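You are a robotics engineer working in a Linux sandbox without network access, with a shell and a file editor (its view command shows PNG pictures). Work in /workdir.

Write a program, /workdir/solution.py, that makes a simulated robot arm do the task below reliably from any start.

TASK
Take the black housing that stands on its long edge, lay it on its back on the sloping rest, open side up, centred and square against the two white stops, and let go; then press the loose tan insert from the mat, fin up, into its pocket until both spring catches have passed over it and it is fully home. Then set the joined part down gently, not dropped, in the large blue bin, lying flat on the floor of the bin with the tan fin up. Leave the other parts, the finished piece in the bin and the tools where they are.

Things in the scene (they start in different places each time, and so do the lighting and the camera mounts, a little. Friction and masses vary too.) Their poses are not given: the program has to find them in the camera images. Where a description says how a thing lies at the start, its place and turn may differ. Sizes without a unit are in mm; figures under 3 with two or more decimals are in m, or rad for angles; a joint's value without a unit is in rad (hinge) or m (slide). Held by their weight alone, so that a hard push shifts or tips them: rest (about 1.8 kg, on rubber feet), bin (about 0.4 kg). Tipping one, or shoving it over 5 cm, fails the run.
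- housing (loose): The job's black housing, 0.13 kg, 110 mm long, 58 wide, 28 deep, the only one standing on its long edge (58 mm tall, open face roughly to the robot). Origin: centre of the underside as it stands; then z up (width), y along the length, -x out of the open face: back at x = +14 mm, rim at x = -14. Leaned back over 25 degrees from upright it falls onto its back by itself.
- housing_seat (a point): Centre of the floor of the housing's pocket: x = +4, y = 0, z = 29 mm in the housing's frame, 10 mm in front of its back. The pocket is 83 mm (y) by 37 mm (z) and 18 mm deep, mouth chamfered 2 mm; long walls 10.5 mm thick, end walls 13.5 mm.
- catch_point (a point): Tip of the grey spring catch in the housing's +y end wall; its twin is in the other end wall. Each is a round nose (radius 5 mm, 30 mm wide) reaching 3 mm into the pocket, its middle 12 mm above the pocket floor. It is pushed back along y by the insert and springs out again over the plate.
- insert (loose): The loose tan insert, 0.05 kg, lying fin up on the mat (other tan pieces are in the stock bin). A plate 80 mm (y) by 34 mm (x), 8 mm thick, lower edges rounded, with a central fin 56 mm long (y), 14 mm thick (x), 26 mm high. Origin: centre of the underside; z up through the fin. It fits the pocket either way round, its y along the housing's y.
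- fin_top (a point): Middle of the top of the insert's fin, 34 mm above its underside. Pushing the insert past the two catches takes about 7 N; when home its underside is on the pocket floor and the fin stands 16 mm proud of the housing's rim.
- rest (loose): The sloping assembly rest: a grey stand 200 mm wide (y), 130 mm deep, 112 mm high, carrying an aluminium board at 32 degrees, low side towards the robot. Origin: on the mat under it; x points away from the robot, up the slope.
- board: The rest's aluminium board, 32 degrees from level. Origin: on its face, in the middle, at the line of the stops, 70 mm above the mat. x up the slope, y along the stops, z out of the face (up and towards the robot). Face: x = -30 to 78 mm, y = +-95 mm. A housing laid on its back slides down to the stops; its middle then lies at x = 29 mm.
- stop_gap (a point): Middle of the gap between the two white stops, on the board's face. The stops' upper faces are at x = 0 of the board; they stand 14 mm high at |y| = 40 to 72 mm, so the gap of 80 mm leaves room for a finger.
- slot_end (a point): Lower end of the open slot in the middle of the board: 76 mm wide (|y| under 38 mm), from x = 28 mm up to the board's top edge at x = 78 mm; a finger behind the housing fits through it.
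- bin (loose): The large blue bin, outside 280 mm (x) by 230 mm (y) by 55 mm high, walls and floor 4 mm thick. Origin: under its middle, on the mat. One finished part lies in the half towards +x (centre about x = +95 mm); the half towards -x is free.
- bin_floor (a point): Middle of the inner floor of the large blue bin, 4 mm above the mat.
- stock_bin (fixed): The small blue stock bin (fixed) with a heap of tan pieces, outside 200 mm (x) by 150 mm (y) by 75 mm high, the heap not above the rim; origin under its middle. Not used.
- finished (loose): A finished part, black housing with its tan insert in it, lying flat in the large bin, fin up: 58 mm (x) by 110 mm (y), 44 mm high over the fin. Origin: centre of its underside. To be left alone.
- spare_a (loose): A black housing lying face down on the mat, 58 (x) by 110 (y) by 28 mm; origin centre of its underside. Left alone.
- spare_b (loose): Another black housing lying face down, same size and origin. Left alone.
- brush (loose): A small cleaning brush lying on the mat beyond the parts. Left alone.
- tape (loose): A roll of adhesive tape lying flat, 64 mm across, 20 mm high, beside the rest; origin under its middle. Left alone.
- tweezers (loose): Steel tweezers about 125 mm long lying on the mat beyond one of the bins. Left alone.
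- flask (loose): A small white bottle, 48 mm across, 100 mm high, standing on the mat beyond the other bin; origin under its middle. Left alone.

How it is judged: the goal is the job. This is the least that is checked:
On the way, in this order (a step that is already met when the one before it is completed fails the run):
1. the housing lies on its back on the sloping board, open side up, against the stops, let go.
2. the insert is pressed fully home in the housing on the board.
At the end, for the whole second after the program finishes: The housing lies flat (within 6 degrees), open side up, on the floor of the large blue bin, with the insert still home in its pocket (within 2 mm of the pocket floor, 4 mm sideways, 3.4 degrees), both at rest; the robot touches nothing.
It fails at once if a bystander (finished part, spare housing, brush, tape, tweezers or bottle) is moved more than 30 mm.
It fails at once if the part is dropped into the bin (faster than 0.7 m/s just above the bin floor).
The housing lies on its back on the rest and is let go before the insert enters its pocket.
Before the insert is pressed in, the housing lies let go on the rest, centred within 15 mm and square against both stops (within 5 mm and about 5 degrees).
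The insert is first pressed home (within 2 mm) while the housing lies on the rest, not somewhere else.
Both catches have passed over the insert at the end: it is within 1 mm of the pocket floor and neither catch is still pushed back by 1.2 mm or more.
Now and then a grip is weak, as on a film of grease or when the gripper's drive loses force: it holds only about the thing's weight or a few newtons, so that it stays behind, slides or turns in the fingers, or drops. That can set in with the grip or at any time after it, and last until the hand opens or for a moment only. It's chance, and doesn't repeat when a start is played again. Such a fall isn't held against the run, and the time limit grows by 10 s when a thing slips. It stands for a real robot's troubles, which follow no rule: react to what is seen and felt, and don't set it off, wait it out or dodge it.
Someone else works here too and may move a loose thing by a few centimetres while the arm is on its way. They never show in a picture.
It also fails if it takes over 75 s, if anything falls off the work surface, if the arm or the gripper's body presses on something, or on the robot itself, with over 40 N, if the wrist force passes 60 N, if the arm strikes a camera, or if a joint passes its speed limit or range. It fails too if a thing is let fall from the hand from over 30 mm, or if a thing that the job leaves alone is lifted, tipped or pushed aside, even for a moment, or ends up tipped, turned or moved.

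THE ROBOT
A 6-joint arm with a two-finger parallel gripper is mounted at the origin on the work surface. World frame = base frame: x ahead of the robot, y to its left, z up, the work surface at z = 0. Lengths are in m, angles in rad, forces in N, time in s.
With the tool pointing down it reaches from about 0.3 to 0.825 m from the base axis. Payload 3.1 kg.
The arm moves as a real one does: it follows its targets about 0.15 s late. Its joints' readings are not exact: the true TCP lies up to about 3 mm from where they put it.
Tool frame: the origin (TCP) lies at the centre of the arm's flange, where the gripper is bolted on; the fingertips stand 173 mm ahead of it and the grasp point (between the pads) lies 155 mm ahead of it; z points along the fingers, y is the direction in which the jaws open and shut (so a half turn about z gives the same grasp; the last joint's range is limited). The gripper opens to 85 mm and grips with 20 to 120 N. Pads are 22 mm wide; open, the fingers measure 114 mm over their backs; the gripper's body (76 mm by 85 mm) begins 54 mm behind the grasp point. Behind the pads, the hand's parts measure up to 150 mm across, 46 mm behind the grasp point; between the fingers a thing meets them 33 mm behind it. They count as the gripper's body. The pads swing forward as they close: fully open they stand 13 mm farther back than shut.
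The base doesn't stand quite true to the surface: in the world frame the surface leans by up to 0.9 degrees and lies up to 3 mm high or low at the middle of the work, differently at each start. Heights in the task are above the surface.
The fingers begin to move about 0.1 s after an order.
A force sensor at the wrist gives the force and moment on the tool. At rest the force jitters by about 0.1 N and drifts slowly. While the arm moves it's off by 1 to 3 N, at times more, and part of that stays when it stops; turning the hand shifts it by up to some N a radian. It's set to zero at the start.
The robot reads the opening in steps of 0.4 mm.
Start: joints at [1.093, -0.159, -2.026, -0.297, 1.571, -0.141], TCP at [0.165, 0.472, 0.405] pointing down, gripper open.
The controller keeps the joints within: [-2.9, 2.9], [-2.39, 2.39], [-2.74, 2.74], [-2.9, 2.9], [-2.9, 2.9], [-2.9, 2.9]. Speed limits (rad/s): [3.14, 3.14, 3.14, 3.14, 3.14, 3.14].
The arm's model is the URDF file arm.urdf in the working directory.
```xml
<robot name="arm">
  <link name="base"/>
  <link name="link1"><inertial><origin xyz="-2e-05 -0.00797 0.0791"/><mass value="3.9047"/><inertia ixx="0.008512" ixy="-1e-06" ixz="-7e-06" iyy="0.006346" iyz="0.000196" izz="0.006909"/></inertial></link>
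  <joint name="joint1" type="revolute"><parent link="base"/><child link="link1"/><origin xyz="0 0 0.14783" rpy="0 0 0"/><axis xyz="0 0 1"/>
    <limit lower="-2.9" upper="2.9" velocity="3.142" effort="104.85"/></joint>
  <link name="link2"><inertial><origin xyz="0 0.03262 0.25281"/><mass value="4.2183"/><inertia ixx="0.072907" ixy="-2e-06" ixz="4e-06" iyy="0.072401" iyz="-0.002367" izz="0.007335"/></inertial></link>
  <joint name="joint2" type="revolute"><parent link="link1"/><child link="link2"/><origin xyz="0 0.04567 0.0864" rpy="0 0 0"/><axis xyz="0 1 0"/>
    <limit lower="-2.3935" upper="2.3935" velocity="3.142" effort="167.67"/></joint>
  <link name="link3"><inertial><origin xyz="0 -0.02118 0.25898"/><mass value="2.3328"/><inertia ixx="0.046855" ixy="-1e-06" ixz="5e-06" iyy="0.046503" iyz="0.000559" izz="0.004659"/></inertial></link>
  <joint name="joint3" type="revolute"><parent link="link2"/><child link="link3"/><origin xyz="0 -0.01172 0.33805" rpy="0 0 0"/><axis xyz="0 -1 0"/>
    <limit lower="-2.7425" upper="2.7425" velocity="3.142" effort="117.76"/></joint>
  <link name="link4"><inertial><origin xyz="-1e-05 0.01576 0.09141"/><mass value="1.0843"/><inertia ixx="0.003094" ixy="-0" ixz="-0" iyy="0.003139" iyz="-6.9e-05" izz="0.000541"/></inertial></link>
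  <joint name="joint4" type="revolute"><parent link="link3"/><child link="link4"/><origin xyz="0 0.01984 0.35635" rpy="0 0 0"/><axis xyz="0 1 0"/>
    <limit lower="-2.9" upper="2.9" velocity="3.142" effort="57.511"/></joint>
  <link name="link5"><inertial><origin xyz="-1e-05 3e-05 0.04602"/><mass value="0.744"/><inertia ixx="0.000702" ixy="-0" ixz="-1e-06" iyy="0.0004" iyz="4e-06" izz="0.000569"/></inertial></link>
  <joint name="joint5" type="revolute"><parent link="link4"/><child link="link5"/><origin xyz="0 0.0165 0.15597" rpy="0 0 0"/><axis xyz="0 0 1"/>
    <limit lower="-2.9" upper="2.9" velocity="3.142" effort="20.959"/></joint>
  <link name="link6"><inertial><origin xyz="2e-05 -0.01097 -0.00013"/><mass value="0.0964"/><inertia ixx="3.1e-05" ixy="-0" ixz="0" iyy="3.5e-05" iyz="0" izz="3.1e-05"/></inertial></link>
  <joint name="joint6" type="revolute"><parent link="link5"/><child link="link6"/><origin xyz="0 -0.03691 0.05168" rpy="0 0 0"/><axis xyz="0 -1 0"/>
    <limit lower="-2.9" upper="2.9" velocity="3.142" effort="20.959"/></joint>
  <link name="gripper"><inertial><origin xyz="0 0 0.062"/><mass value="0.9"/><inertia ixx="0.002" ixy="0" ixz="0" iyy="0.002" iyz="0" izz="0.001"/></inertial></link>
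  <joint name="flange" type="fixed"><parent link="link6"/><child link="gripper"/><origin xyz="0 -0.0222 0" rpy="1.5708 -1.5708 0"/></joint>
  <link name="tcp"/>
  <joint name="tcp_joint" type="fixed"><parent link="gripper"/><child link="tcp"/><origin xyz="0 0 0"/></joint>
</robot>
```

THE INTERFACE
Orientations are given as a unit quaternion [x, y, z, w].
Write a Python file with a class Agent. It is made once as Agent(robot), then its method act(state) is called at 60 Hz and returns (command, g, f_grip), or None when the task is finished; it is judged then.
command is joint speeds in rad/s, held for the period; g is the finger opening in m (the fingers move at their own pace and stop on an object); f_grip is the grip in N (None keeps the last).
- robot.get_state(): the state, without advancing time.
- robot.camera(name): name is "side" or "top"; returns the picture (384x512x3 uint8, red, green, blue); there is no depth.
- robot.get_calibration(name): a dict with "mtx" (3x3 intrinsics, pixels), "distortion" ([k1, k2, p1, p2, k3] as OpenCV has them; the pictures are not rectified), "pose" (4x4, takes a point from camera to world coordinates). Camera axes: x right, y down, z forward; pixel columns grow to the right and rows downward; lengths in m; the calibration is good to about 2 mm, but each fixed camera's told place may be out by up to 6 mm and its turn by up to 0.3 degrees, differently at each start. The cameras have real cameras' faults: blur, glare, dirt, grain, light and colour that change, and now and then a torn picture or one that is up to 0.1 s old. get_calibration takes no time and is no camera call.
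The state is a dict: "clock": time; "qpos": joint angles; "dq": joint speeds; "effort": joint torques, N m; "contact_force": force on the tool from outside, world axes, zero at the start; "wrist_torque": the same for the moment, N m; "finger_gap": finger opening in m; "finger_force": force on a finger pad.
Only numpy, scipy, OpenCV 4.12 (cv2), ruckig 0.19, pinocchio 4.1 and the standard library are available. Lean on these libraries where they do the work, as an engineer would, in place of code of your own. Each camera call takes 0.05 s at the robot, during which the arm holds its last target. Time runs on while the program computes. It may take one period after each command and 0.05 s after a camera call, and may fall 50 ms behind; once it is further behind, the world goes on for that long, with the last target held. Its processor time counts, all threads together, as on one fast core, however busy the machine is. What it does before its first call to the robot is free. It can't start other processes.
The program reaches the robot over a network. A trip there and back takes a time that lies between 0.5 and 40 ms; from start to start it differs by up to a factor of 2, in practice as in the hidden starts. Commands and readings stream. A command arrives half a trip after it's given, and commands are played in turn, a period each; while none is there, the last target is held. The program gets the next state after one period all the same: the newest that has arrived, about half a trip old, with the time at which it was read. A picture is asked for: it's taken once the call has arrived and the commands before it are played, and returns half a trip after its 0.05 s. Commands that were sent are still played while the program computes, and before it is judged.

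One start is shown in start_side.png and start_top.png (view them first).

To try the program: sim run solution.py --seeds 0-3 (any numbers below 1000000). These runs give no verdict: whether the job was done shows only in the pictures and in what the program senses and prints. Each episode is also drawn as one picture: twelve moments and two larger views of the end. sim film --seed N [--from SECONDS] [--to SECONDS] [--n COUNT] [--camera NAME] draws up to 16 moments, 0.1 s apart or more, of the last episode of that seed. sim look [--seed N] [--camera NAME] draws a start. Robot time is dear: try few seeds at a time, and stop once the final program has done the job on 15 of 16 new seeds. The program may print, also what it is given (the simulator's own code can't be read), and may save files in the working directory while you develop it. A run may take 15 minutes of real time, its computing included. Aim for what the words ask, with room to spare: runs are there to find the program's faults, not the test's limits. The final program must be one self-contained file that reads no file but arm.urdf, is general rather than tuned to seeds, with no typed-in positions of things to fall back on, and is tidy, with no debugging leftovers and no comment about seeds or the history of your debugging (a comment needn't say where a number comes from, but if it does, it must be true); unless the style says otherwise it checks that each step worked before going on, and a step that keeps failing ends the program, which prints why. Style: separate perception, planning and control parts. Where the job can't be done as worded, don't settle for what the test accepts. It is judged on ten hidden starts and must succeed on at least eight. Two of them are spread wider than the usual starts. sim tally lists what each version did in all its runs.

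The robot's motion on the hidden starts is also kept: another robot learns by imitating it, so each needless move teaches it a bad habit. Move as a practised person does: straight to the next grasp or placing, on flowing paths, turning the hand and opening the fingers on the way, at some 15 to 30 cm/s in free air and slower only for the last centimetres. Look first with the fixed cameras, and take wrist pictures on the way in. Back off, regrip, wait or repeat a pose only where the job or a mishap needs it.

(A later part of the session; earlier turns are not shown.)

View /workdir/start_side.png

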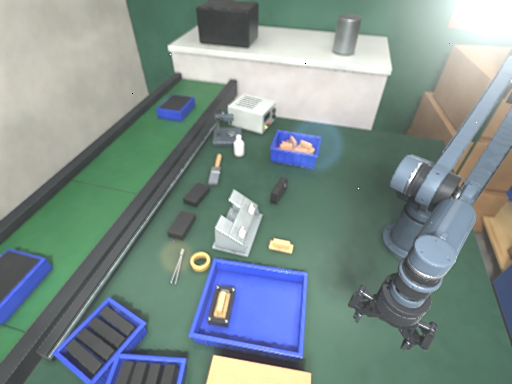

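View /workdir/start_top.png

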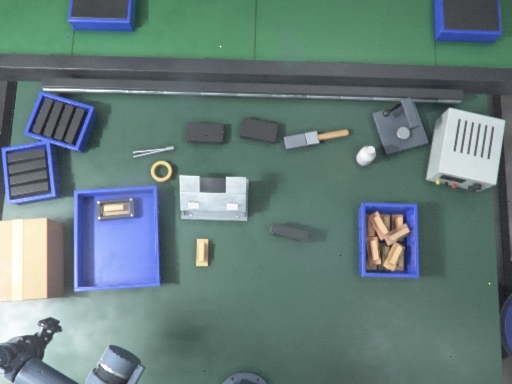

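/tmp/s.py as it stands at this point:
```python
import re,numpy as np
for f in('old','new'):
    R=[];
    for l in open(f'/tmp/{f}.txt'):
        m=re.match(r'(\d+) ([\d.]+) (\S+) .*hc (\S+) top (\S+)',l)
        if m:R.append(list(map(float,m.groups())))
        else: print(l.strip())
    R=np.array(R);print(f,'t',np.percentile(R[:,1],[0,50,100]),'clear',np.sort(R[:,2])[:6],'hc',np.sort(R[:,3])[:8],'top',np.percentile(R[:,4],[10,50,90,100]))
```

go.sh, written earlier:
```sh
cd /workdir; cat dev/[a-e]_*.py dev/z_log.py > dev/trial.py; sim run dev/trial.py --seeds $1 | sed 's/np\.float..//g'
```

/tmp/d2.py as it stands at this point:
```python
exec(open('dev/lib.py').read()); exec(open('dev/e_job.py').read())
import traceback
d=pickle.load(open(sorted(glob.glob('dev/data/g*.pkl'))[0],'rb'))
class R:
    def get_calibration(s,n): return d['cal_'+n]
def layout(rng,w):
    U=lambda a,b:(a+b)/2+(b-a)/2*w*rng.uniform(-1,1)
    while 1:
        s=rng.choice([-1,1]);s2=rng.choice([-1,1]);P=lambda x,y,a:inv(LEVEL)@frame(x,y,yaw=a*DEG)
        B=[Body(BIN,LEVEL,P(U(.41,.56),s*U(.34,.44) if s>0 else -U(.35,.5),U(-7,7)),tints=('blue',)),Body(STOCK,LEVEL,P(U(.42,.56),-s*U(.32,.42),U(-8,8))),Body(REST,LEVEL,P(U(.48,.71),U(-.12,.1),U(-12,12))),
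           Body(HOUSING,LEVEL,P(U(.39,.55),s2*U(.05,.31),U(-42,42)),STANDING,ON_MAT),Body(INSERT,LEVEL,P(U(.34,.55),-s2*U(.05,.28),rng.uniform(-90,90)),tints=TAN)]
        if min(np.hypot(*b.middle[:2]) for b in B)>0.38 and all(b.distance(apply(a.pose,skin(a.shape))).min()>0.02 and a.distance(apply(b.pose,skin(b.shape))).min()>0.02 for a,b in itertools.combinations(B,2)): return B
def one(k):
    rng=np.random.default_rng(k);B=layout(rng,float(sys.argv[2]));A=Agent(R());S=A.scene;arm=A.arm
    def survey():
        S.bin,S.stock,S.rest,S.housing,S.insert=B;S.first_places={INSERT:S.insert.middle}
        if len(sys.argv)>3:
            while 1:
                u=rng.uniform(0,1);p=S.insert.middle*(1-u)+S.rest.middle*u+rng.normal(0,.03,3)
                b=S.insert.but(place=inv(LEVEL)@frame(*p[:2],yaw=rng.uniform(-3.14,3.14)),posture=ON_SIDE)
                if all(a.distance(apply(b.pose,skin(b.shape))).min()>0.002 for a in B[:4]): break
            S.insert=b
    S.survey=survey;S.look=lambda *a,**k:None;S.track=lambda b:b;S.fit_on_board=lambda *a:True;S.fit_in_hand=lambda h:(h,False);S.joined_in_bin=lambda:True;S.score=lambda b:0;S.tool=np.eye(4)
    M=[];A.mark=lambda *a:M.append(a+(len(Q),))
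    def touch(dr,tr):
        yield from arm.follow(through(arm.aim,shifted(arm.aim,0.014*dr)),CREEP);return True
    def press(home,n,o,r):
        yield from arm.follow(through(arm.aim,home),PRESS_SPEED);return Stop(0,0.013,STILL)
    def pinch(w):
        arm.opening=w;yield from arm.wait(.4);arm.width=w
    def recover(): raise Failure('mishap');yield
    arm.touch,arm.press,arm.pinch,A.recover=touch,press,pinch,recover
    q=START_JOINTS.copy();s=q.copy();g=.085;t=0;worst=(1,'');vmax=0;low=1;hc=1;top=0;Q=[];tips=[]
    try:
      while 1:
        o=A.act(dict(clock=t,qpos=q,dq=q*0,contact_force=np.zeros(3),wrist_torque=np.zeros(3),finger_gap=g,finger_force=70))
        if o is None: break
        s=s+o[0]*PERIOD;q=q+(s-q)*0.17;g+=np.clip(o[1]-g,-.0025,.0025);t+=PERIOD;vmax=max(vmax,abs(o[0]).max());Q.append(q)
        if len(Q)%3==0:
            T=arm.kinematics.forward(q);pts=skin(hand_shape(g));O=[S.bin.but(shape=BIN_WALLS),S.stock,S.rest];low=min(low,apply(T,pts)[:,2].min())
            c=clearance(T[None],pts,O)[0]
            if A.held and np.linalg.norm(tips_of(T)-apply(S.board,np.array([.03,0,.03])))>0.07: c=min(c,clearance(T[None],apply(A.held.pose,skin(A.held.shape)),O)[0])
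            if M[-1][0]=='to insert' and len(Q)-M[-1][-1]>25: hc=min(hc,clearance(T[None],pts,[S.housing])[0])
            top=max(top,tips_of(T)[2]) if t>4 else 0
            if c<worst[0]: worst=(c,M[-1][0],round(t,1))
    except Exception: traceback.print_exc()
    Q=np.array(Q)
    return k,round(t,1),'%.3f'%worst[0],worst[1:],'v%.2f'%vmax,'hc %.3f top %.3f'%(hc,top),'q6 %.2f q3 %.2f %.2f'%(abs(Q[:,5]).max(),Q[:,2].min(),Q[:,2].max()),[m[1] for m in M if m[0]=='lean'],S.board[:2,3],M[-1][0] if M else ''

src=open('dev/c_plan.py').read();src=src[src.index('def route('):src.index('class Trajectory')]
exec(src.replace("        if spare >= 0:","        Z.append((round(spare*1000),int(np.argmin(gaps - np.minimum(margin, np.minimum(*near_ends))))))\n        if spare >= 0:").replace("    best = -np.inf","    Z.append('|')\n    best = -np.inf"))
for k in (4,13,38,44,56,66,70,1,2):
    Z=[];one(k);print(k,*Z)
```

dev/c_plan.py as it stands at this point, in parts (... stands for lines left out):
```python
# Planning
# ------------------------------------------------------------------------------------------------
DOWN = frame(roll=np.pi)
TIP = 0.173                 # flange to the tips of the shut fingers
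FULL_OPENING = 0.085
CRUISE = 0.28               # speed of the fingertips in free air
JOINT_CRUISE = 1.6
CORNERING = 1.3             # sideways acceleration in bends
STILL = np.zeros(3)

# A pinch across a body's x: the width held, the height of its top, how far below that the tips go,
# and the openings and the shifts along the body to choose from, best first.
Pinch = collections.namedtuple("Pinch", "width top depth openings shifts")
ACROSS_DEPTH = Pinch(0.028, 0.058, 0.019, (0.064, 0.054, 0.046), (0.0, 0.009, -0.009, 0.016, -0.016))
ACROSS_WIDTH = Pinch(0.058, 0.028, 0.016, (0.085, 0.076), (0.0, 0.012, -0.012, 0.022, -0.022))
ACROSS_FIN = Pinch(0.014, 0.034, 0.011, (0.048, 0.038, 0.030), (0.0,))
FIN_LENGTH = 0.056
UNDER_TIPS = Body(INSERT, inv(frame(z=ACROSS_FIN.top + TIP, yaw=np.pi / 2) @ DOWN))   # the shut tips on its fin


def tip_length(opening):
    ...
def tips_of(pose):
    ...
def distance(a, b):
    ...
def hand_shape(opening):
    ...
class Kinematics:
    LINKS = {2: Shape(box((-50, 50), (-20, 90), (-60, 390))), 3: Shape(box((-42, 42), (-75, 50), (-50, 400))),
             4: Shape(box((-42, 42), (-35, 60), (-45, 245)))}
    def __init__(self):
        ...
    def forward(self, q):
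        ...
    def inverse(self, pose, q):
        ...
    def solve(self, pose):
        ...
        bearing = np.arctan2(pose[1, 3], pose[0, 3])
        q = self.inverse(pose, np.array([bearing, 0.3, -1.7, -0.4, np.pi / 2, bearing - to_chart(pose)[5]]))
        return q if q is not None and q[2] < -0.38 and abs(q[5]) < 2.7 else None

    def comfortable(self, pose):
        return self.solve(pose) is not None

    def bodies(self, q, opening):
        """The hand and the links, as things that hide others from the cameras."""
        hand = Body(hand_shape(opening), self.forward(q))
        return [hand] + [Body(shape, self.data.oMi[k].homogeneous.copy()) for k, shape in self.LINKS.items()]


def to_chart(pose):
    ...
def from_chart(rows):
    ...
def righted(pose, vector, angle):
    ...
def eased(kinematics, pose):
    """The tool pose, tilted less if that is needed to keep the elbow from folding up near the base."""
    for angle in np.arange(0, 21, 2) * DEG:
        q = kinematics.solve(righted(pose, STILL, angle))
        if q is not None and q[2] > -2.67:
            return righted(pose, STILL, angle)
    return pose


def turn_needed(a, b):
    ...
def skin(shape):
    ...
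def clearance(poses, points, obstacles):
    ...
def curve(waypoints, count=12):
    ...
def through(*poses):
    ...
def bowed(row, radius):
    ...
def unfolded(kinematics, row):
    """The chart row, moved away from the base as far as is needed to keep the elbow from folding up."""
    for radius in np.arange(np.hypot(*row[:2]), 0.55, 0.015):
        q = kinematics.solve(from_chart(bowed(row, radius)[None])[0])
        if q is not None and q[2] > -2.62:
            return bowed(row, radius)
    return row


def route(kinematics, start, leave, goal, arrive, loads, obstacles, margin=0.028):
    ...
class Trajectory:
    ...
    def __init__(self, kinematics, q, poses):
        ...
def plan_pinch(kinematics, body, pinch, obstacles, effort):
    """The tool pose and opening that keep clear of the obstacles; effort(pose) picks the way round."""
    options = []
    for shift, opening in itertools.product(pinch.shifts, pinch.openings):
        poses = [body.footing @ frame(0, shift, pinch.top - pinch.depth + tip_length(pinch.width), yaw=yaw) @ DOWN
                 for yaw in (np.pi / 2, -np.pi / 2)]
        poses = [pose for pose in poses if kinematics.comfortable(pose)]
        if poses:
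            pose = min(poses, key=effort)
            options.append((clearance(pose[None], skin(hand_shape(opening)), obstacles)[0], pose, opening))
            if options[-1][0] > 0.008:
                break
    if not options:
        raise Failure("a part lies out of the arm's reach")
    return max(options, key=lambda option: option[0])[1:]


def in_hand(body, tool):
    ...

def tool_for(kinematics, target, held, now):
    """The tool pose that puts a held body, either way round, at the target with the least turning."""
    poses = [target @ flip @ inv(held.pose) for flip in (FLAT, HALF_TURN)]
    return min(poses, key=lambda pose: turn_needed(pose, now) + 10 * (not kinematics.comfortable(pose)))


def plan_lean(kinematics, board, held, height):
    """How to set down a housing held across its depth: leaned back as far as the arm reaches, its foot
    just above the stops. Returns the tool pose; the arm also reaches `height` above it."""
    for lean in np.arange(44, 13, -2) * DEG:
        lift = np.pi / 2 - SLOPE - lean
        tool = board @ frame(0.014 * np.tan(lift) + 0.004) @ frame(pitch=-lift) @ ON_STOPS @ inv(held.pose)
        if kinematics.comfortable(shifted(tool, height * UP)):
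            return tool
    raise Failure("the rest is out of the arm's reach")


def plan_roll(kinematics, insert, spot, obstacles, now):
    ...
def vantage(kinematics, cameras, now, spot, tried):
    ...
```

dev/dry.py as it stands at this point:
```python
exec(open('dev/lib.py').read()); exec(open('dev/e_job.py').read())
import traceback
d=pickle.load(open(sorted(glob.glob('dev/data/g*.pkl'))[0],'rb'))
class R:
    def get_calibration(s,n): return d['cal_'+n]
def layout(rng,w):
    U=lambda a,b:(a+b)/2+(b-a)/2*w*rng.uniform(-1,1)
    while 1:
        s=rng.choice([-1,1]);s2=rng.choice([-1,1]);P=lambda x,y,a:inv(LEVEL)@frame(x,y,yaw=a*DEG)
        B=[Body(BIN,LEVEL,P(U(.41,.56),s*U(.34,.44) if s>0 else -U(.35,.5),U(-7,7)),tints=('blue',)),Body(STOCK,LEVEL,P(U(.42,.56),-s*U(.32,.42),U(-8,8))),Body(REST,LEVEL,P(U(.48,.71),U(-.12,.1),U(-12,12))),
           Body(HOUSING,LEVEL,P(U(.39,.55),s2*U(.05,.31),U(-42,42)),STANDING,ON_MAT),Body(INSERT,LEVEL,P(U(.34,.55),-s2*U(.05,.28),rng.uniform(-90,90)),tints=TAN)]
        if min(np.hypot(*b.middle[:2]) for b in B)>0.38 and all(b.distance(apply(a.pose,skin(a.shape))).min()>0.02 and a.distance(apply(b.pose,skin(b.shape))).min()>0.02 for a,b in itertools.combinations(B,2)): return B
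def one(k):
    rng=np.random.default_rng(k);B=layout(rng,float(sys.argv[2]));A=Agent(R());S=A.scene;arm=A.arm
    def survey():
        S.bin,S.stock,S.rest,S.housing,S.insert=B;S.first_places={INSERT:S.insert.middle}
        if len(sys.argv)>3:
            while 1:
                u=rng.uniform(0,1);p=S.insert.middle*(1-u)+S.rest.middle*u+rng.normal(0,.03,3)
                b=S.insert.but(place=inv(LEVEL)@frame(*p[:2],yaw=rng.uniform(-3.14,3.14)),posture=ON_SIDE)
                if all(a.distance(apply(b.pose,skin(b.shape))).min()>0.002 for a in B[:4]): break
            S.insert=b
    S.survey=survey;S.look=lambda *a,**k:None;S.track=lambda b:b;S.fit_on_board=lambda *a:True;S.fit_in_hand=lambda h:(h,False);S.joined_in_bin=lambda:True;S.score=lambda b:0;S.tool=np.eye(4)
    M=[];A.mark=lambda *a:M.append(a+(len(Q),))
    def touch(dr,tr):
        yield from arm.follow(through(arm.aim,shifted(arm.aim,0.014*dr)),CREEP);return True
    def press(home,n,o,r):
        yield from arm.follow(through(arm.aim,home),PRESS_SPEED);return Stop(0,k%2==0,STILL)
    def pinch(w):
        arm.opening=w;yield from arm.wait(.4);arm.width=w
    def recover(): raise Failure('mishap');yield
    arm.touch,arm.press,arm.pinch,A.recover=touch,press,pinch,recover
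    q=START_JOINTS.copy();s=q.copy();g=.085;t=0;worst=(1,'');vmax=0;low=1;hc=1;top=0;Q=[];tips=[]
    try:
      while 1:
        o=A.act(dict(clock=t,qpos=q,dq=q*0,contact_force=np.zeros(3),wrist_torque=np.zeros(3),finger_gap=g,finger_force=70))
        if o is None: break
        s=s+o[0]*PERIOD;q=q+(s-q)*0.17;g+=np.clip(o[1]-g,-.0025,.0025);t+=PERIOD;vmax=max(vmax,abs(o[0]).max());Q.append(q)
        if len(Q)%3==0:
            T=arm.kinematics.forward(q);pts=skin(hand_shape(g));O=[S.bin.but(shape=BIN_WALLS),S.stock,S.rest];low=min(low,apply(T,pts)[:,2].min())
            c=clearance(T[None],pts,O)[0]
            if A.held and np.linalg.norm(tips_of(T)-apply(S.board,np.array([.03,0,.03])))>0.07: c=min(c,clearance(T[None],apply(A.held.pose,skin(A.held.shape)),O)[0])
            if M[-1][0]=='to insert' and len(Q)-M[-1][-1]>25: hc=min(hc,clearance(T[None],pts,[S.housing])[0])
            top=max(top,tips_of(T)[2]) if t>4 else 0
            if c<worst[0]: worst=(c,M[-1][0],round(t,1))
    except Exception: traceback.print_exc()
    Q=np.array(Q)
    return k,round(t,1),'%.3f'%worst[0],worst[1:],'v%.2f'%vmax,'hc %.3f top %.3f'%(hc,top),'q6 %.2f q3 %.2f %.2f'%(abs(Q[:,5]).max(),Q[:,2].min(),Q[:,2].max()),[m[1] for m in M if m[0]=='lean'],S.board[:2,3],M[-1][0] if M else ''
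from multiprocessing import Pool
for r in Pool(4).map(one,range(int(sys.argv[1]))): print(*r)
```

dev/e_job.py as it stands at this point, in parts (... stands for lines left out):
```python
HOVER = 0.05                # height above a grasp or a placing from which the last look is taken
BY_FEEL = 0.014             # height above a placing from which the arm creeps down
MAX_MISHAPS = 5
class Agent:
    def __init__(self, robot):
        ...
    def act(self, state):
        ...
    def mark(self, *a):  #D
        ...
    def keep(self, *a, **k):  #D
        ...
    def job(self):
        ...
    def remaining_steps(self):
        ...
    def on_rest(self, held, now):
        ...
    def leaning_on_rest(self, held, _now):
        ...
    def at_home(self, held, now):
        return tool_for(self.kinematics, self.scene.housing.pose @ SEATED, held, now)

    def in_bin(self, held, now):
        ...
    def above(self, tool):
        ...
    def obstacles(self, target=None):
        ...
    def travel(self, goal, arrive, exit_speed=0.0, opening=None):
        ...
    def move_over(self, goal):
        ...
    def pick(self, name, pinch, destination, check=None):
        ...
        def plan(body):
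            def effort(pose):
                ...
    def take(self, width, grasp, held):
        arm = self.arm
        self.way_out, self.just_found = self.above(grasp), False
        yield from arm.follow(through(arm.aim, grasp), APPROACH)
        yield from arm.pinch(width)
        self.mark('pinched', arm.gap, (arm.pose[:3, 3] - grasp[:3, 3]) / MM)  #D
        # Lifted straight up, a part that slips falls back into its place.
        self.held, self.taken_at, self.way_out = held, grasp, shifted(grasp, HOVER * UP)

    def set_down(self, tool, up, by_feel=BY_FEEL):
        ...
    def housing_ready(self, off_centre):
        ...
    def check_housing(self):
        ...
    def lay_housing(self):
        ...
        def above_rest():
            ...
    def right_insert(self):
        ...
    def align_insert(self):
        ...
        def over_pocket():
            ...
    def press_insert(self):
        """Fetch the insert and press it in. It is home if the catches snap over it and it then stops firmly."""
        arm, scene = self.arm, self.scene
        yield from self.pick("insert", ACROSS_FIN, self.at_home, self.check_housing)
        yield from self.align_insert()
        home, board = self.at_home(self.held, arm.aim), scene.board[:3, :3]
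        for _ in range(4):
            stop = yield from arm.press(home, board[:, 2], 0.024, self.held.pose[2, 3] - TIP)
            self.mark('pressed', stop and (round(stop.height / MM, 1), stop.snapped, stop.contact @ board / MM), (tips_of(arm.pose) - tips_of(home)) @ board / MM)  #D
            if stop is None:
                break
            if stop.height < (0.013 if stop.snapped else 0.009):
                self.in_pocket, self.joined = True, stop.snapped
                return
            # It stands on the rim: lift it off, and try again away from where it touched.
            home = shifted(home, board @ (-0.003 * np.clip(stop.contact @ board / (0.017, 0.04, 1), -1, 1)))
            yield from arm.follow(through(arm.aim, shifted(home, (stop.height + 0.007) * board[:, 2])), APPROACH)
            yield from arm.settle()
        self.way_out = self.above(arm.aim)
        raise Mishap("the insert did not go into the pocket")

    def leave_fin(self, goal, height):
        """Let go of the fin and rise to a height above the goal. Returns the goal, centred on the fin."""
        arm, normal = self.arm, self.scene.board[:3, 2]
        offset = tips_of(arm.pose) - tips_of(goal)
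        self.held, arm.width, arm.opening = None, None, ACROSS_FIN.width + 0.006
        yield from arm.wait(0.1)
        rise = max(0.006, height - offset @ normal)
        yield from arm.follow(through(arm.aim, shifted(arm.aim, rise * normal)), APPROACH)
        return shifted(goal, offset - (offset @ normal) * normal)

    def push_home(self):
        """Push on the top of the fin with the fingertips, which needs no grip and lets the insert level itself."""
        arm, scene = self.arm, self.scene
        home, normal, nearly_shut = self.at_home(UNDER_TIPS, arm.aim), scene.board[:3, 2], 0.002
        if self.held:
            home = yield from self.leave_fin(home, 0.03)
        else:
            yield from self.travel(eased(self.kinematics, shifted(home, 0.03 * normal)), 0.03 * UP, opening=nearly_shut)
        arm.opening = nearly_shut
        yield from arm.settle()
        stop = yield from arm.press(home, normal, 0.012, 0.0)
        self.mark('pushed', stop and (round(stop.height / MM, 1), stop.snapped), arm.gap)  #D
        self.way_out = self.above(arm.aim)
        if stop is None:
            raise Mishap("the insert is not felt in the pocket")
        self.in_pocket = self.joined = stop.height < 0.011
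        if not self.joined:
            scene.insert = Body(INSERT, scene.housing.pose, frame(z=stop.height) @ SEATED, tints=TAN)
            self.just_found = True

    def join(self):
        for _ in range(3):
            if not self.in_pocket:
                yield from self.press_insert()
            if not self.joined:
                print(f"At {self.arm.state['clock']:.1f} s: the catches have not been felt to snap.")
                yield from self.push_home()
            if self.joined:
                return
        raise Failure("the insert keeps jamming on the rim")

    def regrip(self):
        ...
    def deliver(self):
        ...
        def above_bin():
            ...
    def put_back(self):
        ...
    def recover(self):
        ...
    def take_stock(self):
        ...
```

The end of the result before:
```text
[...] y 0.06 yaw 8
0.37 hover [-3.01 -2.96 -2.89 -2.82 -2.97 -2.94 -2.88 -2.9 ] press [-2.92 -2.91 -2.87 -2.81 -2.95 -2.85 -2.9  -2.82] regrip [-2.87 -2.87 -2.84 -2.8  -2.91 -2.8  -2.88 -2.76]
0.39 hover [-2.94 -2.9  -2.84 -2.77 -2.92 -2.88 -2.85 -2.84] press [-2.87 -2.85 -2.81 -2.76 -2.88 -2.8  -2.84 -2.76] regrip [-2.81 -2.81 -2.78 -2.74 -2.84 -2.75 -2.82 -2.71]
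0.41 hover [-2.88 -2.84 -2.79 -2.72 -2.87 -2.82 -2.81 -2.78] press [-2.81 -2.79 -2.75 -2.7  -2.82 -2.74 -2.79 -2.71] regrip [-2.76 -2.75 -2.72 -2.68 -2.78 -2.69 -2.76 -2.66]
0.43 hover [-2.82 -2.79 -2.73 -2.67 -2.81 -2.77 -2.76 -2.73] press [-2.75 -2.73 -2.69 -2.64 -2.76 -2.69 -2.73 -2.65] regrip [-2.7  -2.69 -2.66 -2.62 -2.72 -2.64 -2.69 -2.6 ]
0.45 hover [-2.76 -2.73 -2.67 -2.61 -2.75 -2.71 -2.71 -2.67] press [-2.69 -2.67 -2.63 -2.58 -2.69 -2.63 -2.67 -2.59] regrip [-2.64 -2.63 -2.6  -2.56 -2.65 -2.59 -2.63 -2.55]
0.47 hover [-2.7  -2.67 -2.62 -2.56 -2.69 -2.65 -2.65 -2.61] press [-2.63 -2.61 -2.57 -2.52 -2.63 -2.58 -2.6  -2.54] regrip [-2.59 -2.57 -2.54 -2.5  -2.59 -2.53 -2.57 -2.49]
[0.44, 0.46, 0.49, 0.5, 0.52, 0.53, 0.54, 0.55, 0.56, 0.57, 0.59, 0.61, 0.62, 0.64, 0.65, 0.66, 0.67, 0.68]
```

```bash
cd /workdir; python - <<'E'
def rep(a,b):
    global s
    assert s.count(a)==1,a
    s=s.replace(a,b)
p='dev/c_plan.py';s=open(p).read()
rep('''# and the openings and the shifts along the body to choose from, best first.
Pinch = collections.namedtuple("Pinch", "width top depth openings shifts")
''','''# and the openings, the shifts along the body and the rolls about the jaws' axis to choose from, best first.
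Pinch = collections.namedtuple("Pinch", "width top depth openings shifts rolls", defaults=[(0.0,)])
''')
rep("(0.0, 0.012, -0.012, 0.022, -0.022))","(0.0, 0.012, -0.012, 0.022, -0.022),\n                     np.array([0, -20, 20, -32, 32]) * DEG)")
rep("CORNERING = 1.3 ","FOLDED = -2.67              # the elbow angle beyond which the arm has too little room left to move\nCORNERING = 1.3 ")
rep("""    def bodies(self, q, opening):""",'''    def cramp(self, pose):
        """By how much the pose folds the elbow too far (inf if it is out of reach)."""
        q = self.solve(pose)
        return np.inf if q is None else max(0.0, FOLDED - q[2])

    def bodies(self, q, opening):''')
rep("""    for angle in np.arange(0, 21, 2) * DEG:
        q = kinematics.solve(righted(pose, STILL, angle))
        if q is not None and q[2] > -2.67:
            return righted(pose, STILL, angle)
    return pose
""","""    trials = (righted(pose, STILL, angle) for angle in np.arange(0, 33, 2) * DEG)
    return next((trial for trial in trials if not kinematics.cramp(trial)), pose)
""")
rep("q[2] > -2.62:","q[2] > FOLDED + 0.05:")
a=s.index('    """The tool pose and opening that keep clear');b=s.index("    if not options:\n        raise Failure(\"a part lies")
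s=s[:a]+'''    """The tool pose and opening that keep clear of the obstacles and leave the elbow room.

    effort(pose) picks the way round.
    """
    options, ample = [], 0.008
    for roll, shift, opening in itertools.product(pinch.rolls, pinch.shifts, pinch.openings):
        tips = body.footing @ frame(0, shift, pinch.top - pinch.depth, roll=roll)
        poses = [tips @ frame(z=tip_length(pinch.width), yaw=yaw) @ DOWN for yaw in (np.pi / 2, -np.pi / 2)]
        poses = [pose for pose in poses if kinematics.comfortable(pose)]
        if poses:
            pose = min(poses, key=effort)
            room = clearance(pose[None], skin(hand_shape(opening)), obstacles)[0]
            options.append((min(room, ample) - 0.2 * kinematics.cramp(pose), pose, opening))
            if options[-1][0] >= ample:
                break
'''+s[b:]
rep("def plan_lean(",'''def plan_press(kinematics, housing, held, now):
    """The tool pose with the held insert on the pocket's floor, and by how much the insert is tilted there:
    close to the base the elbow does not let the hand stand square to the board."""
    for tilt in np.arange(0, 25, 2) * DEG:
        on_edge = frame(-0.004 * np.sin(tilt), 0, 0.017 * np.sin(tilt), pitch=tilt)
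        tool = tool_for(kinematics, housing.pose @ SEATED @ on_edge, held, now)
        if kinematics.cramp(tool) < 0.03:
            return tool, tilt
    raise Failure("the pocket is out of the arm's reach")


def plan_lean(''')
open(p,'w').write(s)

p='dev/e_job.py';s=open(p).read()
rep("return tool_for(self.kinematics, self.scene.housing.pose @ SEATED, held, now)","return plan_press(self.kinematics, self.scene.housing, held, now)[0]")
rep("""        home, board = self.at_home(self.held, arm.aim), scene.board[:3, :3]
""","""        home, tilt = plan_press(self.kinematics, scene.housing, self.held, arm.aim)
        board = scene.board[:3, :3]
""")
rep("self.in_pocket, self.joined = True, stop.snapped","self.in_pocket, self.joined = True, stop.snapped and tilt < 3 * DEG")
rep("It is home if the catches snap over it and it then stops firmly.","It is home if it lies level, the catches snap and it stops firmly.")
rep("""            yield from arm.follow(through(arm.aim, shifted(home, (stop.height + 0.007) * board[:, 2])), APPROACH)
""","""            lifted = eased(self.kinematics, shifted(home, (stop.height + 0.007) * board[:, 2]))
            yield from arm.follow(through(arm.aim, lifted), APPROACH)
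""")
rep("""        rise = max(0.006, height - offset @ normal)
        yield from arm.follow(through(arm.aim, shifted(arm.aim, rise * normal)), APPROACH)
""","""        risen = eased(self.kinematics, shifted(arm.aim, max(0.006, height - offset @ normal) * normal))
        yield from arm.follow(through(arm.aim, risen), APPROACH)
""")
rep("""        home, normal, nearly_shut = self.at_home(UNDER_TIPS, arm.aim), scene.board[:3, 2], 0.002
""","""        home = eased(self.kinematics, tool_for(self.kinematics, scene.housing.pose @ SEATED, UNDER_TIPS, arm.aim))
        normal, nearly_shut = scene.board[:3, 2], 0.002
""")
rep("self.held, self.taken_at, self.way_out = held, grasp, shifted(grasp, HOVER * UP)","self.held, self.taken_at, self.way_out = held, grasp, eased(self.kinematics, shifted(grasp, HOVER * UP))")
rep("the catches have not been felt to snap.","the insert is not yet felt to be home; pushing on it.")
open(p,'w').write(s)
s=open('dev/dry.py').read()
s=s.replace("U(.48,.71)","U(*eval(os.environ.get('XR','.48,.71')))").replace("import traceback","import traceback,os").replace("Stop(0,k%2==0,STILL)","Stop(0,k%3>0,STILL)")
open('dev/dry.py','w').write(s)
E
XR=.40,.48 OMP_NUM_THREADS=1 python dev/dry.py 48 1.0 | grep -v -E 'Done|pushing' | sort -t'[' -k3
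```

```text
At 18.3 s: the way there is out of the arm's reach.
At 18.4 s: the way there is out of the arm's reach.
At 18.5 s: the way there is out of the arm's reach.
At 18.6 s: the way there is out of the arm's reach.
At 18.9 s: the way there is out of the arm's reach.
At 19.4 s: the way there is out of the arm's reach.
At 19.5 s: the way there is out of the arm's reach.
At 19.5 s: the way there is out of the arm's reach.
At 19.5 s: the way there is out of the arm's reach.
At 19.7 s: the way there is out of the arm's reach.
At 19.7 s: the way there is out of the arm's reach.
At 19.7 s: the way there is out of the arm's reach.
At 19.7 s: the way there is out of the arm's reach.
At 20.2 s: the way there is out of the arm's reach.
At 20.2 s: the way there is out of the arm's reach.
At 20.3 s: the way there is out of the arm's reach.
At 20.3 s: the way there is out of the arm's reach.
At 20.6 s: the way there is out of the arm's reach.
Giving up: mishap.
Giving up: mishap.
Giving up: mishap.
Giving up: mishap.
Giving up: mishap.
Giving up: mishap.
Giving up: mishap.
Giving up: mishap.
Giving up: mishap.
Giving up: mishap.
Giving up: mishap.
Giving up: mishap.
Giving up: mishap.
Giving up: mishap.
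Giving up: mishap.
Giving up: mishap.
Giving up: mishap.
Giving up: mishap.
21 20.3 0.018 ('touch', 7.5) v1.35 hc 0.037 top 0.243 q6 1.98 q3 -2.69 -1.65 [44] [ 0.38  -0.063] pushed
43 25.6 0.006 ('pushed', 20.9) v1.35 hc 0.034 top 0.243 q6 2.60 q3 -2.70 -1.67 [44] [ 0.381 -0.027] touch
11 19.5 0.018 ('creep', 7.0) v1.39 hc 0.040 top 0.257 q6 2.53 q3 -2.69 -1.63 [44] [ 0.381 -0.105] pushed
42 20.2 0.018 ('creep', 7.6) v1.19 hc 0.044 top 0.243 q6 2.23 q3 -2.69 -1.67 [44] [ 0.385 -0.04 ] pushed
34 26.5 0.005 ('pinched', 4.2) v1.38 hc 0.046 top 0.278 q6 2.57 q3 -2.69 -1.57 [44] [ 0.386 -0.051] touch
1 26.9 0.006 ('pinched', 22.3) v1.57 hc 0.038 top 0.226 q6 2.58 q3 -2.72 -1.66 [44] [ 0.389 -0.014] touch
13 25.3 0.006 ('pinched', 20.2) v1.52 hc 0.034 top 0.244 q6 2.52 q3 -2.70 -1.63 [44] [ 0.389 -0.051] touch
7 19.7 0.018 ('creep', 6.9) v1.47 hc 0.044 top 0.208 q6 1.82 q3 -2.68 -1.62 [44] [ 0.391 -0.088] pushed
40 18.6 0.017 ('pinched', 10.0) v1.48 hc 0.038 top 0.261 q6 2.50 q3 -2.68 -1.57 [44] [ 0.392 -0.098] pushed
29 18.3 0.018 ('creep', 6.3) v1.40 hc 0.038 top 0.226 q6 2.28 q3 -2.69 -1.63 [44] [ 0.393 -0.063] pushed
32 20.2 -0.004 ('looked', 10.9) v1.34 hc 0.036 top 0.244 q6 2.60 q3 -2.69 -1.61 [44] [ 0.395 -0.047] pushed
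25 18.4 0.012 ('pinched', 3.8) v1.27 hc 0.039 top 0.261 q6 2.70 q3 -2.68 -1.63 [44] [ 0.397 -0.05 ] pushed
19 20.3 0.005 ('looked', 3.9) v1.39 hc 0.028 top 0.242 q6 1.94 q3 -2.69 -1.57 [44] [ 0.398 -0.095] pushed
8 20.6 0.009 ('looked', 3.7) v1.44 hc 0.037 top 0.225 q6 2.28 q3 -2.69 -1.60 [44] [ 0.398 -0.113] pushed
36 26.6 0.006 ('pinched', 21.8) v1.57 hc 0.038 top 0.260 q6 1.73 q3 -2.71 -1.51 [44] [ 0.402 -0.017] touch
4 18.9 0.018 ('creep', 6.5) v1.22 hc 0.036 top 0.243 q6 1.83 q3 -2.68 -1.58 [44] [ 0.402 -0.036] pushed
22 19.5 0.008 ('looked', 9.3) v1.22 hc 0.039 top 0.244 q6 2.03 q3 -2.69 -1.56 [44] [ 0.412 -0.058] pushed
47 28.1 0.008 ('pinched', 23.5) v1.55 hc 0.030 top 0.279 q6 2.23 q3 -2.70 -1.50 [44] [ 0.425 -0.063] touch
35 29.3 0.008 ('pushed', 24.4) v1.39 hc 0.038 top 0.209 q6 2.51 q3 -2.69 -1.39 [44] [ 0.432 -0.032] touch
45 27.2 0.008 ('pinched', 22.6) v1.33 hc 0.040 top 0.210 q6 2.50 q3 -2.70 -1.48 [44] [ 0.437 -0.03 ] touch
18 27.1 0.009 ('looked', 9.1) v1.51 hc 0.033 top 0.255 q6 2.48 q3 -2.69 -1.46 [44] [ 0.437 -0.084] touch
31 28.5 0.012 ('pushed', 24.0) v1.51 hc 0.040 top 0.243 q6 2.41 q3 -2.70 -1.46 [44] [ 0.443 -0.013] touch
5 28.3 0.012 ('pinched', 23.6) v1.45 hc 0.036 top 0.210 q6 1.77 q3 -2.69 -1.46 [44] [ 0.448 -0.035] touch
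0 32.1 0.012 ('pinched', 27.5) v1.51 hc 0.045 top 0.210 q6 2.51 q3 -2.69 -1.42 [44] [ 0.454 -0.062] touch
9 30.0 0.012 ('pushed', 25.3) v1.47 hc 0.039 top 0.252 q6 2.60 q3 -2.70 -1.41 [44] [ 0.456 -0.01 ] touch
27 26.8 0.012 ('pushed', 21.8) v1.52 hc 0.038 top 0.196 q6 2.28 q3 -2.67 -1.39 [44] [ 0.458 -0.119] touch
28 24.2 0.012 ('pressed', 19.8) v1.53 hc 0.035 top 0.279 q6 1.83 q3 -2.67 -1.37 [44] [ 0.459 -0.07 ] touch
24 19.7 0.016 ('looked', 10.4) v1.26 hc 0.032 top 0.261 q6 2.66 q3 -2.69 -1.62 [44] [0.387 0.041] pushed
16 19.7 0.018 ('creep', 7.5) v1.27 hc 0.038 top 0.279 q6 1.85 q3 -2.68 -1.59 [44] [0.392 0.011] pushed
37 18.5 0.018 ('pinched', 3.6) v1.30 hc 0.046 top 0.261 q6 1.69 q3 -2.68 -1.63 [44] [0.393 0.019] pushed
3 26.5 0.006 ('pushed', 22.1) v1.57 hc 0.035 top 0.261 q6 2.00 q3 -2.69 -1.51 [44] [0.393 0.045] touch
46 19.7 0.015 ('looked', 10.3) v1.28 hc 0.045 top 0.226 q6 2.57 q3 -2.67 -1.64 [44] [0.394 0.021] pushed
12 19.4 0.013 ('looked', 9.9) v1.29 hc 0.037 top 0.209 q6 1.50 q3 -2.69 -1.63 [44] [0.396 0.033] pushed
6 19.5 0.018 ('creep', 7.3) v1.26 hc 0.036 top 0.226 q6 2.40 q3 -2.69 -1.63 [44] [0.396 0.052] pushed
20 26.4 -0.003 ('looked', 3.6) v1.50 hc 0.045 top 0.225 q6 2.46 q3 -2.71 -1.62 [44] [0.4 0. ] touch
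10 26.5 0.002 ('looked', 3.2) v1.59 hc 0.031 top 0.242 q6 2.45 q3 -2.72 -1.49 [44] [0.404 0.016] touch
2 27.9 -0.002 ('pinched', 11.2) v1.37 hc 0.032 top 0.275 q6 2.47 q3 -2.70 -1.60 [44] [0.405 0.075] touch
15 27.6 0.006 ('pushed', 22.8) v1.33 hc 0.043 top 0.257 q6 2.46 q3 -2.69 -1.60 [44] [0.407 0.013] touch
44 28.2 0.006 ('pinched', 23.7) v1.56 hc 0.034 top 0.279 q6 2.62 q3 -2.71 -1.50 [44] [0.407 0.028] touch
17 26.8 0.008 ('pushed', 22.5) v1.53 hc 0.039 top 0.242 q6 2.20 q3 -2.69 -1.55 [44] [0.407 0.096] touch
14 27.8 0.008 ('pinched', 22.9) v1.18 hc 0.036 top 0.210 q6 2.40 q3 -2.69 -1.58 [44] [0.414 0.031] touch
38 28.2 0.000 ('looked', 10.0) v1.57 hc 0.041 top 0.274 q6 2.52 q3 -2.71 -1.56 [44] [0.415 0.051] touch
23 26.6 0.008 ('pinched', 21.9) v1.33 hc 0.044 top 0.260 q6 2.26 q3 -2.69 -1.51 [44] [0.416 0.033] touch
26 28.7 0.012 ('pushed', 23.6) v1.58 hc 0.036 top 0.226 q6 2.57 q3 -2.70 -1.55 [44] [0.418 0.084] touch
33 27.4 0.008 ('pushed', 22.8) v1.52 hc 0.040 top 0.243 q6 2.55 q3 -2.69 -1.54 [44] [0.425 0.012] touch
39 27.3 0.008 ('pushed', 22.7) v1.36 hc 0.031 top 0.261 q6 2.63 q3 -2.68 -1.46 [44] [0.435 0.007] touch
41 28.5 0.012 ('pushed', 23.8) v1.50 hc 0.037 top 0.244 q6 2.34 q3 -2.69 -1.50 [44] [0.436 0.028] touch
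30 30.9 0.011 ('looked', 9.1) v1.32 hc 0.042 top 0.226 q6 1.94 q3 -2.71 -1.43 [44] [0.451 0.01 ] touch
```

```bash
cd /workdir; python - <<'E'
def rep(a,b):
    global s
    assert s.count(a)==1,a
    s=s.replace(a,b)
p='dev/c_plan.py';s=open(p).read()
rep("pinch.top - pinch.depth, roll=roll)","pinch.top - pinch.depth + 0.007 * abs(roll), roll=roll)")
open(p,'w').write(s)
p='dev/e_job.py';s=open(p).read()
rep("""        yield from arm.follow(through(arm.aim, grasp), APPROACH)
""","""        yield from arm.follow(through(arm.aim, eased(self.kinematics, grasp @ frame(z=-0.015)), grasp), APPROACH)
""")
open(p,'w').write(s)
E
XR=.40,.48 OMP_NUM_THREADS=1 python dev/dry.py 48 1.0 | grep -v -E 'Done|pushing' | awk '/pushed$/ || $3<0.004 || /Err/'; echo;  OMP_NUM_THREADS=1 python dev/dry.py 80 1.25 > /tmp/new.txt; python /tmp/s.py | grep -v -E 'Done|pushing'; OMP_NUM_THREADS=1 python dev/dry.py 24 1.0 roll | grep -E 'reach|Err'
```

```text
2 27.9 -0.002 ('pinched', 11.2) v1.37 hc 0.032 top 0.275 q6 2.47 q3 -2.70 -1.60 [44] [0.405 0.075] touch
10 26.6 0.002 ('looked', 3.2) v1.59 hc 0.031 top 0.242 q6 2.47 q3 -2.70 -1.41 [44] [0.404 0.016] touch
16 19.7 0.018 ('creep', 7.5) v1.27 hc 0.038 top 0.279 q6 1.85 q3 -2.68 -1.59 [44] [0.392 0.011] pushed
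20 26.4 -0.003 ('looked', 3.6) v1.51 hc 0.045 top 0.225 q6 2.44 q3 -2.69 -1.62 [44] [0.4 0. ] touch
21 20.3 0.018 ('touch', 7.5) v1.35 hc 0.037 top 0.243 q6 1.98 q3 -2.69 -1.65 [44] [ 0.38  -0.063] pushed
24 19.7 0.016 ('looked', 10.4) v1.26 hc 0.032 top 0.261 q6 2.66 q3 -2.69 -1.62 [44] [0.387 0.041] pushed
32 20.2 -0.004 ('looked', 10.9) v1.34 hc 0.036 top 0.244 q6 2.60 q3 -2.69 -1.61 [44] [ 0.395 -0.047] pushed
38 28.2 0.000 ('looked', 10.0) v1.59 hc 0.041 top 0.274 q6 2.51 q3 -2.69 -1.56 [44] [0.415 0.051] touch
42 20.2 0.018 ('creep', 7.6) v1.19 hc 0.044 top 0.243 q6 2.23 q3 -2.69 -1.67 [44] [ 0.385 -0.04 ] pushed

old t [19.7 21.3 26.3] clear [-0.004  0.     0.007  0.008  0.009  0.009] hc [0.004 0.004 0.005 0.005 0.006 0.006 0.007 0.009] top [0.177  0.182  0.2358 0.28  ]
new t [19.9 22.  31.5] clear [0.005 0.008 0.009 0.01  0.01  0.01 ] hc [0.025 0.026 0.026 0.028 0.028 0.029 0.029 0.029] top [0.18   0.188  0.2278 0.27  ]
```

```bash
cd /workdir; XR=.70,.80 OMP_NUM_THREADS=1 python dev/dry.py 24 1.0 | grep -v -E 'Done|pushing' | sort -t'[' -k3 | cut -c1-170; bash dev/go.sh 400
```

```text
2 21.5 0.012 ('pinched', 16.6) v1.55 hc 0.031 top 0.181 q6 1.87 q3 -2.43 -0.43 [32] [ 0.686 -0.061] touch
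13 21.5 0.012 ('pressed', 16.6) v1.48 hc 0.039 top 0.190 q6 2.57 q3 -2.21 -0.50 [30] [ 0.692 -0.051] touch
4 21.2 0.012 ('pinched', 16.4) v1.49 hc 0.033 top 0.182 q6 2.40 q3 -2.19 -0.44 [28] [ 0.708 -0.036] touch
8 22.7 0.012 ('pressed', 18.2) v1.52 hc 0.031 top 0.183 q6 2.49 q3 -2.46 -0.48 [26] [ 0.709 -0.114] touch
16 21.2 0.012 ('pressed', 16.5) v1.44 hc 0.034 top 0.183 q6 2.59 q3 -2.39 -0.53 [24] [ 0.721 -0.089] touch
19 23.6 0.012 ('pinched', 18.8) v1.48 hc 0.031 top 0.183 q6 2.11 q3 -2.64 -0.55 [24] [ 0.723 -0.094] touch
5 21.7 0.012 ('pinched', 17.0) v1.46 hc 0.028 top 0.184 q6 2.37 q3 -2.45 -0.54 [20] [ 0.75  -0.024] touch
14 21.6 0.012 ('pinched', 16.7) v1.49 hc 0.029 top 0.184 q6 2.61 q3 -2.31 -0.50 [20] [ 0.752 -0.018] touch
0 25.4 0.012 ('pinched', 20.6) v1.50 hc 0.027 top 0.183 q6 2.13 q3 -2.57 -0.51 [20] [ 0.753 -0.004] touch
22 22.9 0.012 ('pinched', 17.8) v1.47 hc 0.024 top 0.184 q6 2.43 q3 -2.53 -0.56 [16] [ 0.764 -0.109] touch
10 22.6 0.012 ('pinched', 17.9) v1.44 hc 0.032 top 0.185 q6 1.92 q3 -2.48 -0.48 [16] [ 0.777 -0.005] touch
18 23.2 0.012 ('pinched', 18.9) v1.53 hc 0.031 top 0.181 q6 2.13 q3 -2.36 -0.48 [32] [0.681 0.086] touch
21 25.4 0.012 ('pinched', 20.4) v1.51 hc 0.034 top 0.191 q6 1.95 q3 -2.43 -0.44 [30] [0.691 0.089] touch
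12 25.1 0.012 ('pinched', 20.9) v1.49 hc 0.037 top 0.191 q6 1.72 q3 -2.54 -0.46 [30] [0.692 0.074] touch
11 23.0 0.012 ('pressed', 17.9) v1.45 hc 0.037 top 0.192 q6 2.45 q3 -2.58 -0.56 [28] [0.693 0.088] touch
3 25.5 0.012 ('pushed', 20.8) v1.49 hc 0.036 top 0.190 q6 2.00 q3 -2.46 -0.47 [30] [0.696 0.045] touch
23 21.3 0.012 ('pressed', 16.6) v1.51 hc 0.031 top 0.182 q6 2.27 q3 -2.44 -0.51 [28] [0.702 0.038] touch
20 22.2 -0.001 ('pinched', 11.3) v1.53 hc 0.031 top 0.182 q6 2.52 q3 -2.40 -0.50 [28] [0.705 0.   ] touch
1 20.8 0.012 ('pinched', 16.3) v1.48 hc 0.034 top 0.182 q6 2.43 q3 -2.22 -0.46 [26] [0.721 0.005] touch
17 21.2 0.012 ('pressed', 16.8) v1.51 hc 0.034 top 0.183 q6 2.17 q3 -2.39 -0.48 [24] [0.725 0.08 ] touch
6 26.5 0.012 ('pinched', 21.3) v1.45 hc 0.032 top 0.184 q6 2.55 q3 -2.50 -0.46 [24] [0.73  0.047] touch
7 21.9 0.012 ('pressed', 17.3) v1.48 hc 0.030 top 0.184 q6 2.26 q3 -2.42 -0.50 [18] [0.762 0.056] touch
15 25.6 0.012 ('pinched', 20.4) v1.44 hc 0.032 top 0.185 q6 2.63 q3 -2.47 -0.47 [16] [0.777 0.046] touch
9 25.9 0.012 ('pinched', 21.4) v1.37 hc 0.027 top 0.185 q6 2.69 q3 -2.65 -0.56 [14] [0.779 0.071] touch
seed 400: ran (27.97 s, 0.82 s of it while the program computed)
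  peaks (forces smoothed over 0.04 s; joint_speed as a share of its limit): {'wrist_N': 22.23, 'joint_speed': 0.42}
  printed:
    0.74 to housing
    2.92 looked 1 0.41 [0. 0. 0.]
    4.00 pinched 0.026424 [ 0.1441 -0.0026  0.4452]
    6.07 housing in hand False [  1.3977   0.5355  -1.3439   0.1807   0.8312 -24.6673]
    6.07 lean 44
    6.88 creep
    7.41 touch [-0.0879 -0.0565  4.1718]
    8.12 to insert
    9.69 on board [29.     -3.1394] 0.38
    9.69 looked 2 0.54 [0. 0. 0.]
    10.93 pinched 0.012110999999999999 [-0.1027 -0.4442  0.3078]
    13.22 insert in hand [  0.5935   0.5281  -2.8943  -0.1835   0.4173 -17.53  ] [29.    -2.893]
    15.68 pressed ((0.6), np.True_, array([ 3.9496, 19.7022,  0.    ])) [ 0.2027 -0.183   0.6068]
    At 15.7 s: the insert is not yet felt to be home; pushing on it.
    19.07 pushed ((4.5), np.False_) 0.0018349999999999998
    21.97 pinched 0.056518 [1.1248 0.2567 3.1072]
    25.04 creep
    25.41 touch [0.3083 0.2298 9.0621]
    Done: the joined part lies in the bin.
    dev/runs/r2263431.pkl
seed 400 drawn, picture: /workdir/pics/film_81_400.png
1 run
```

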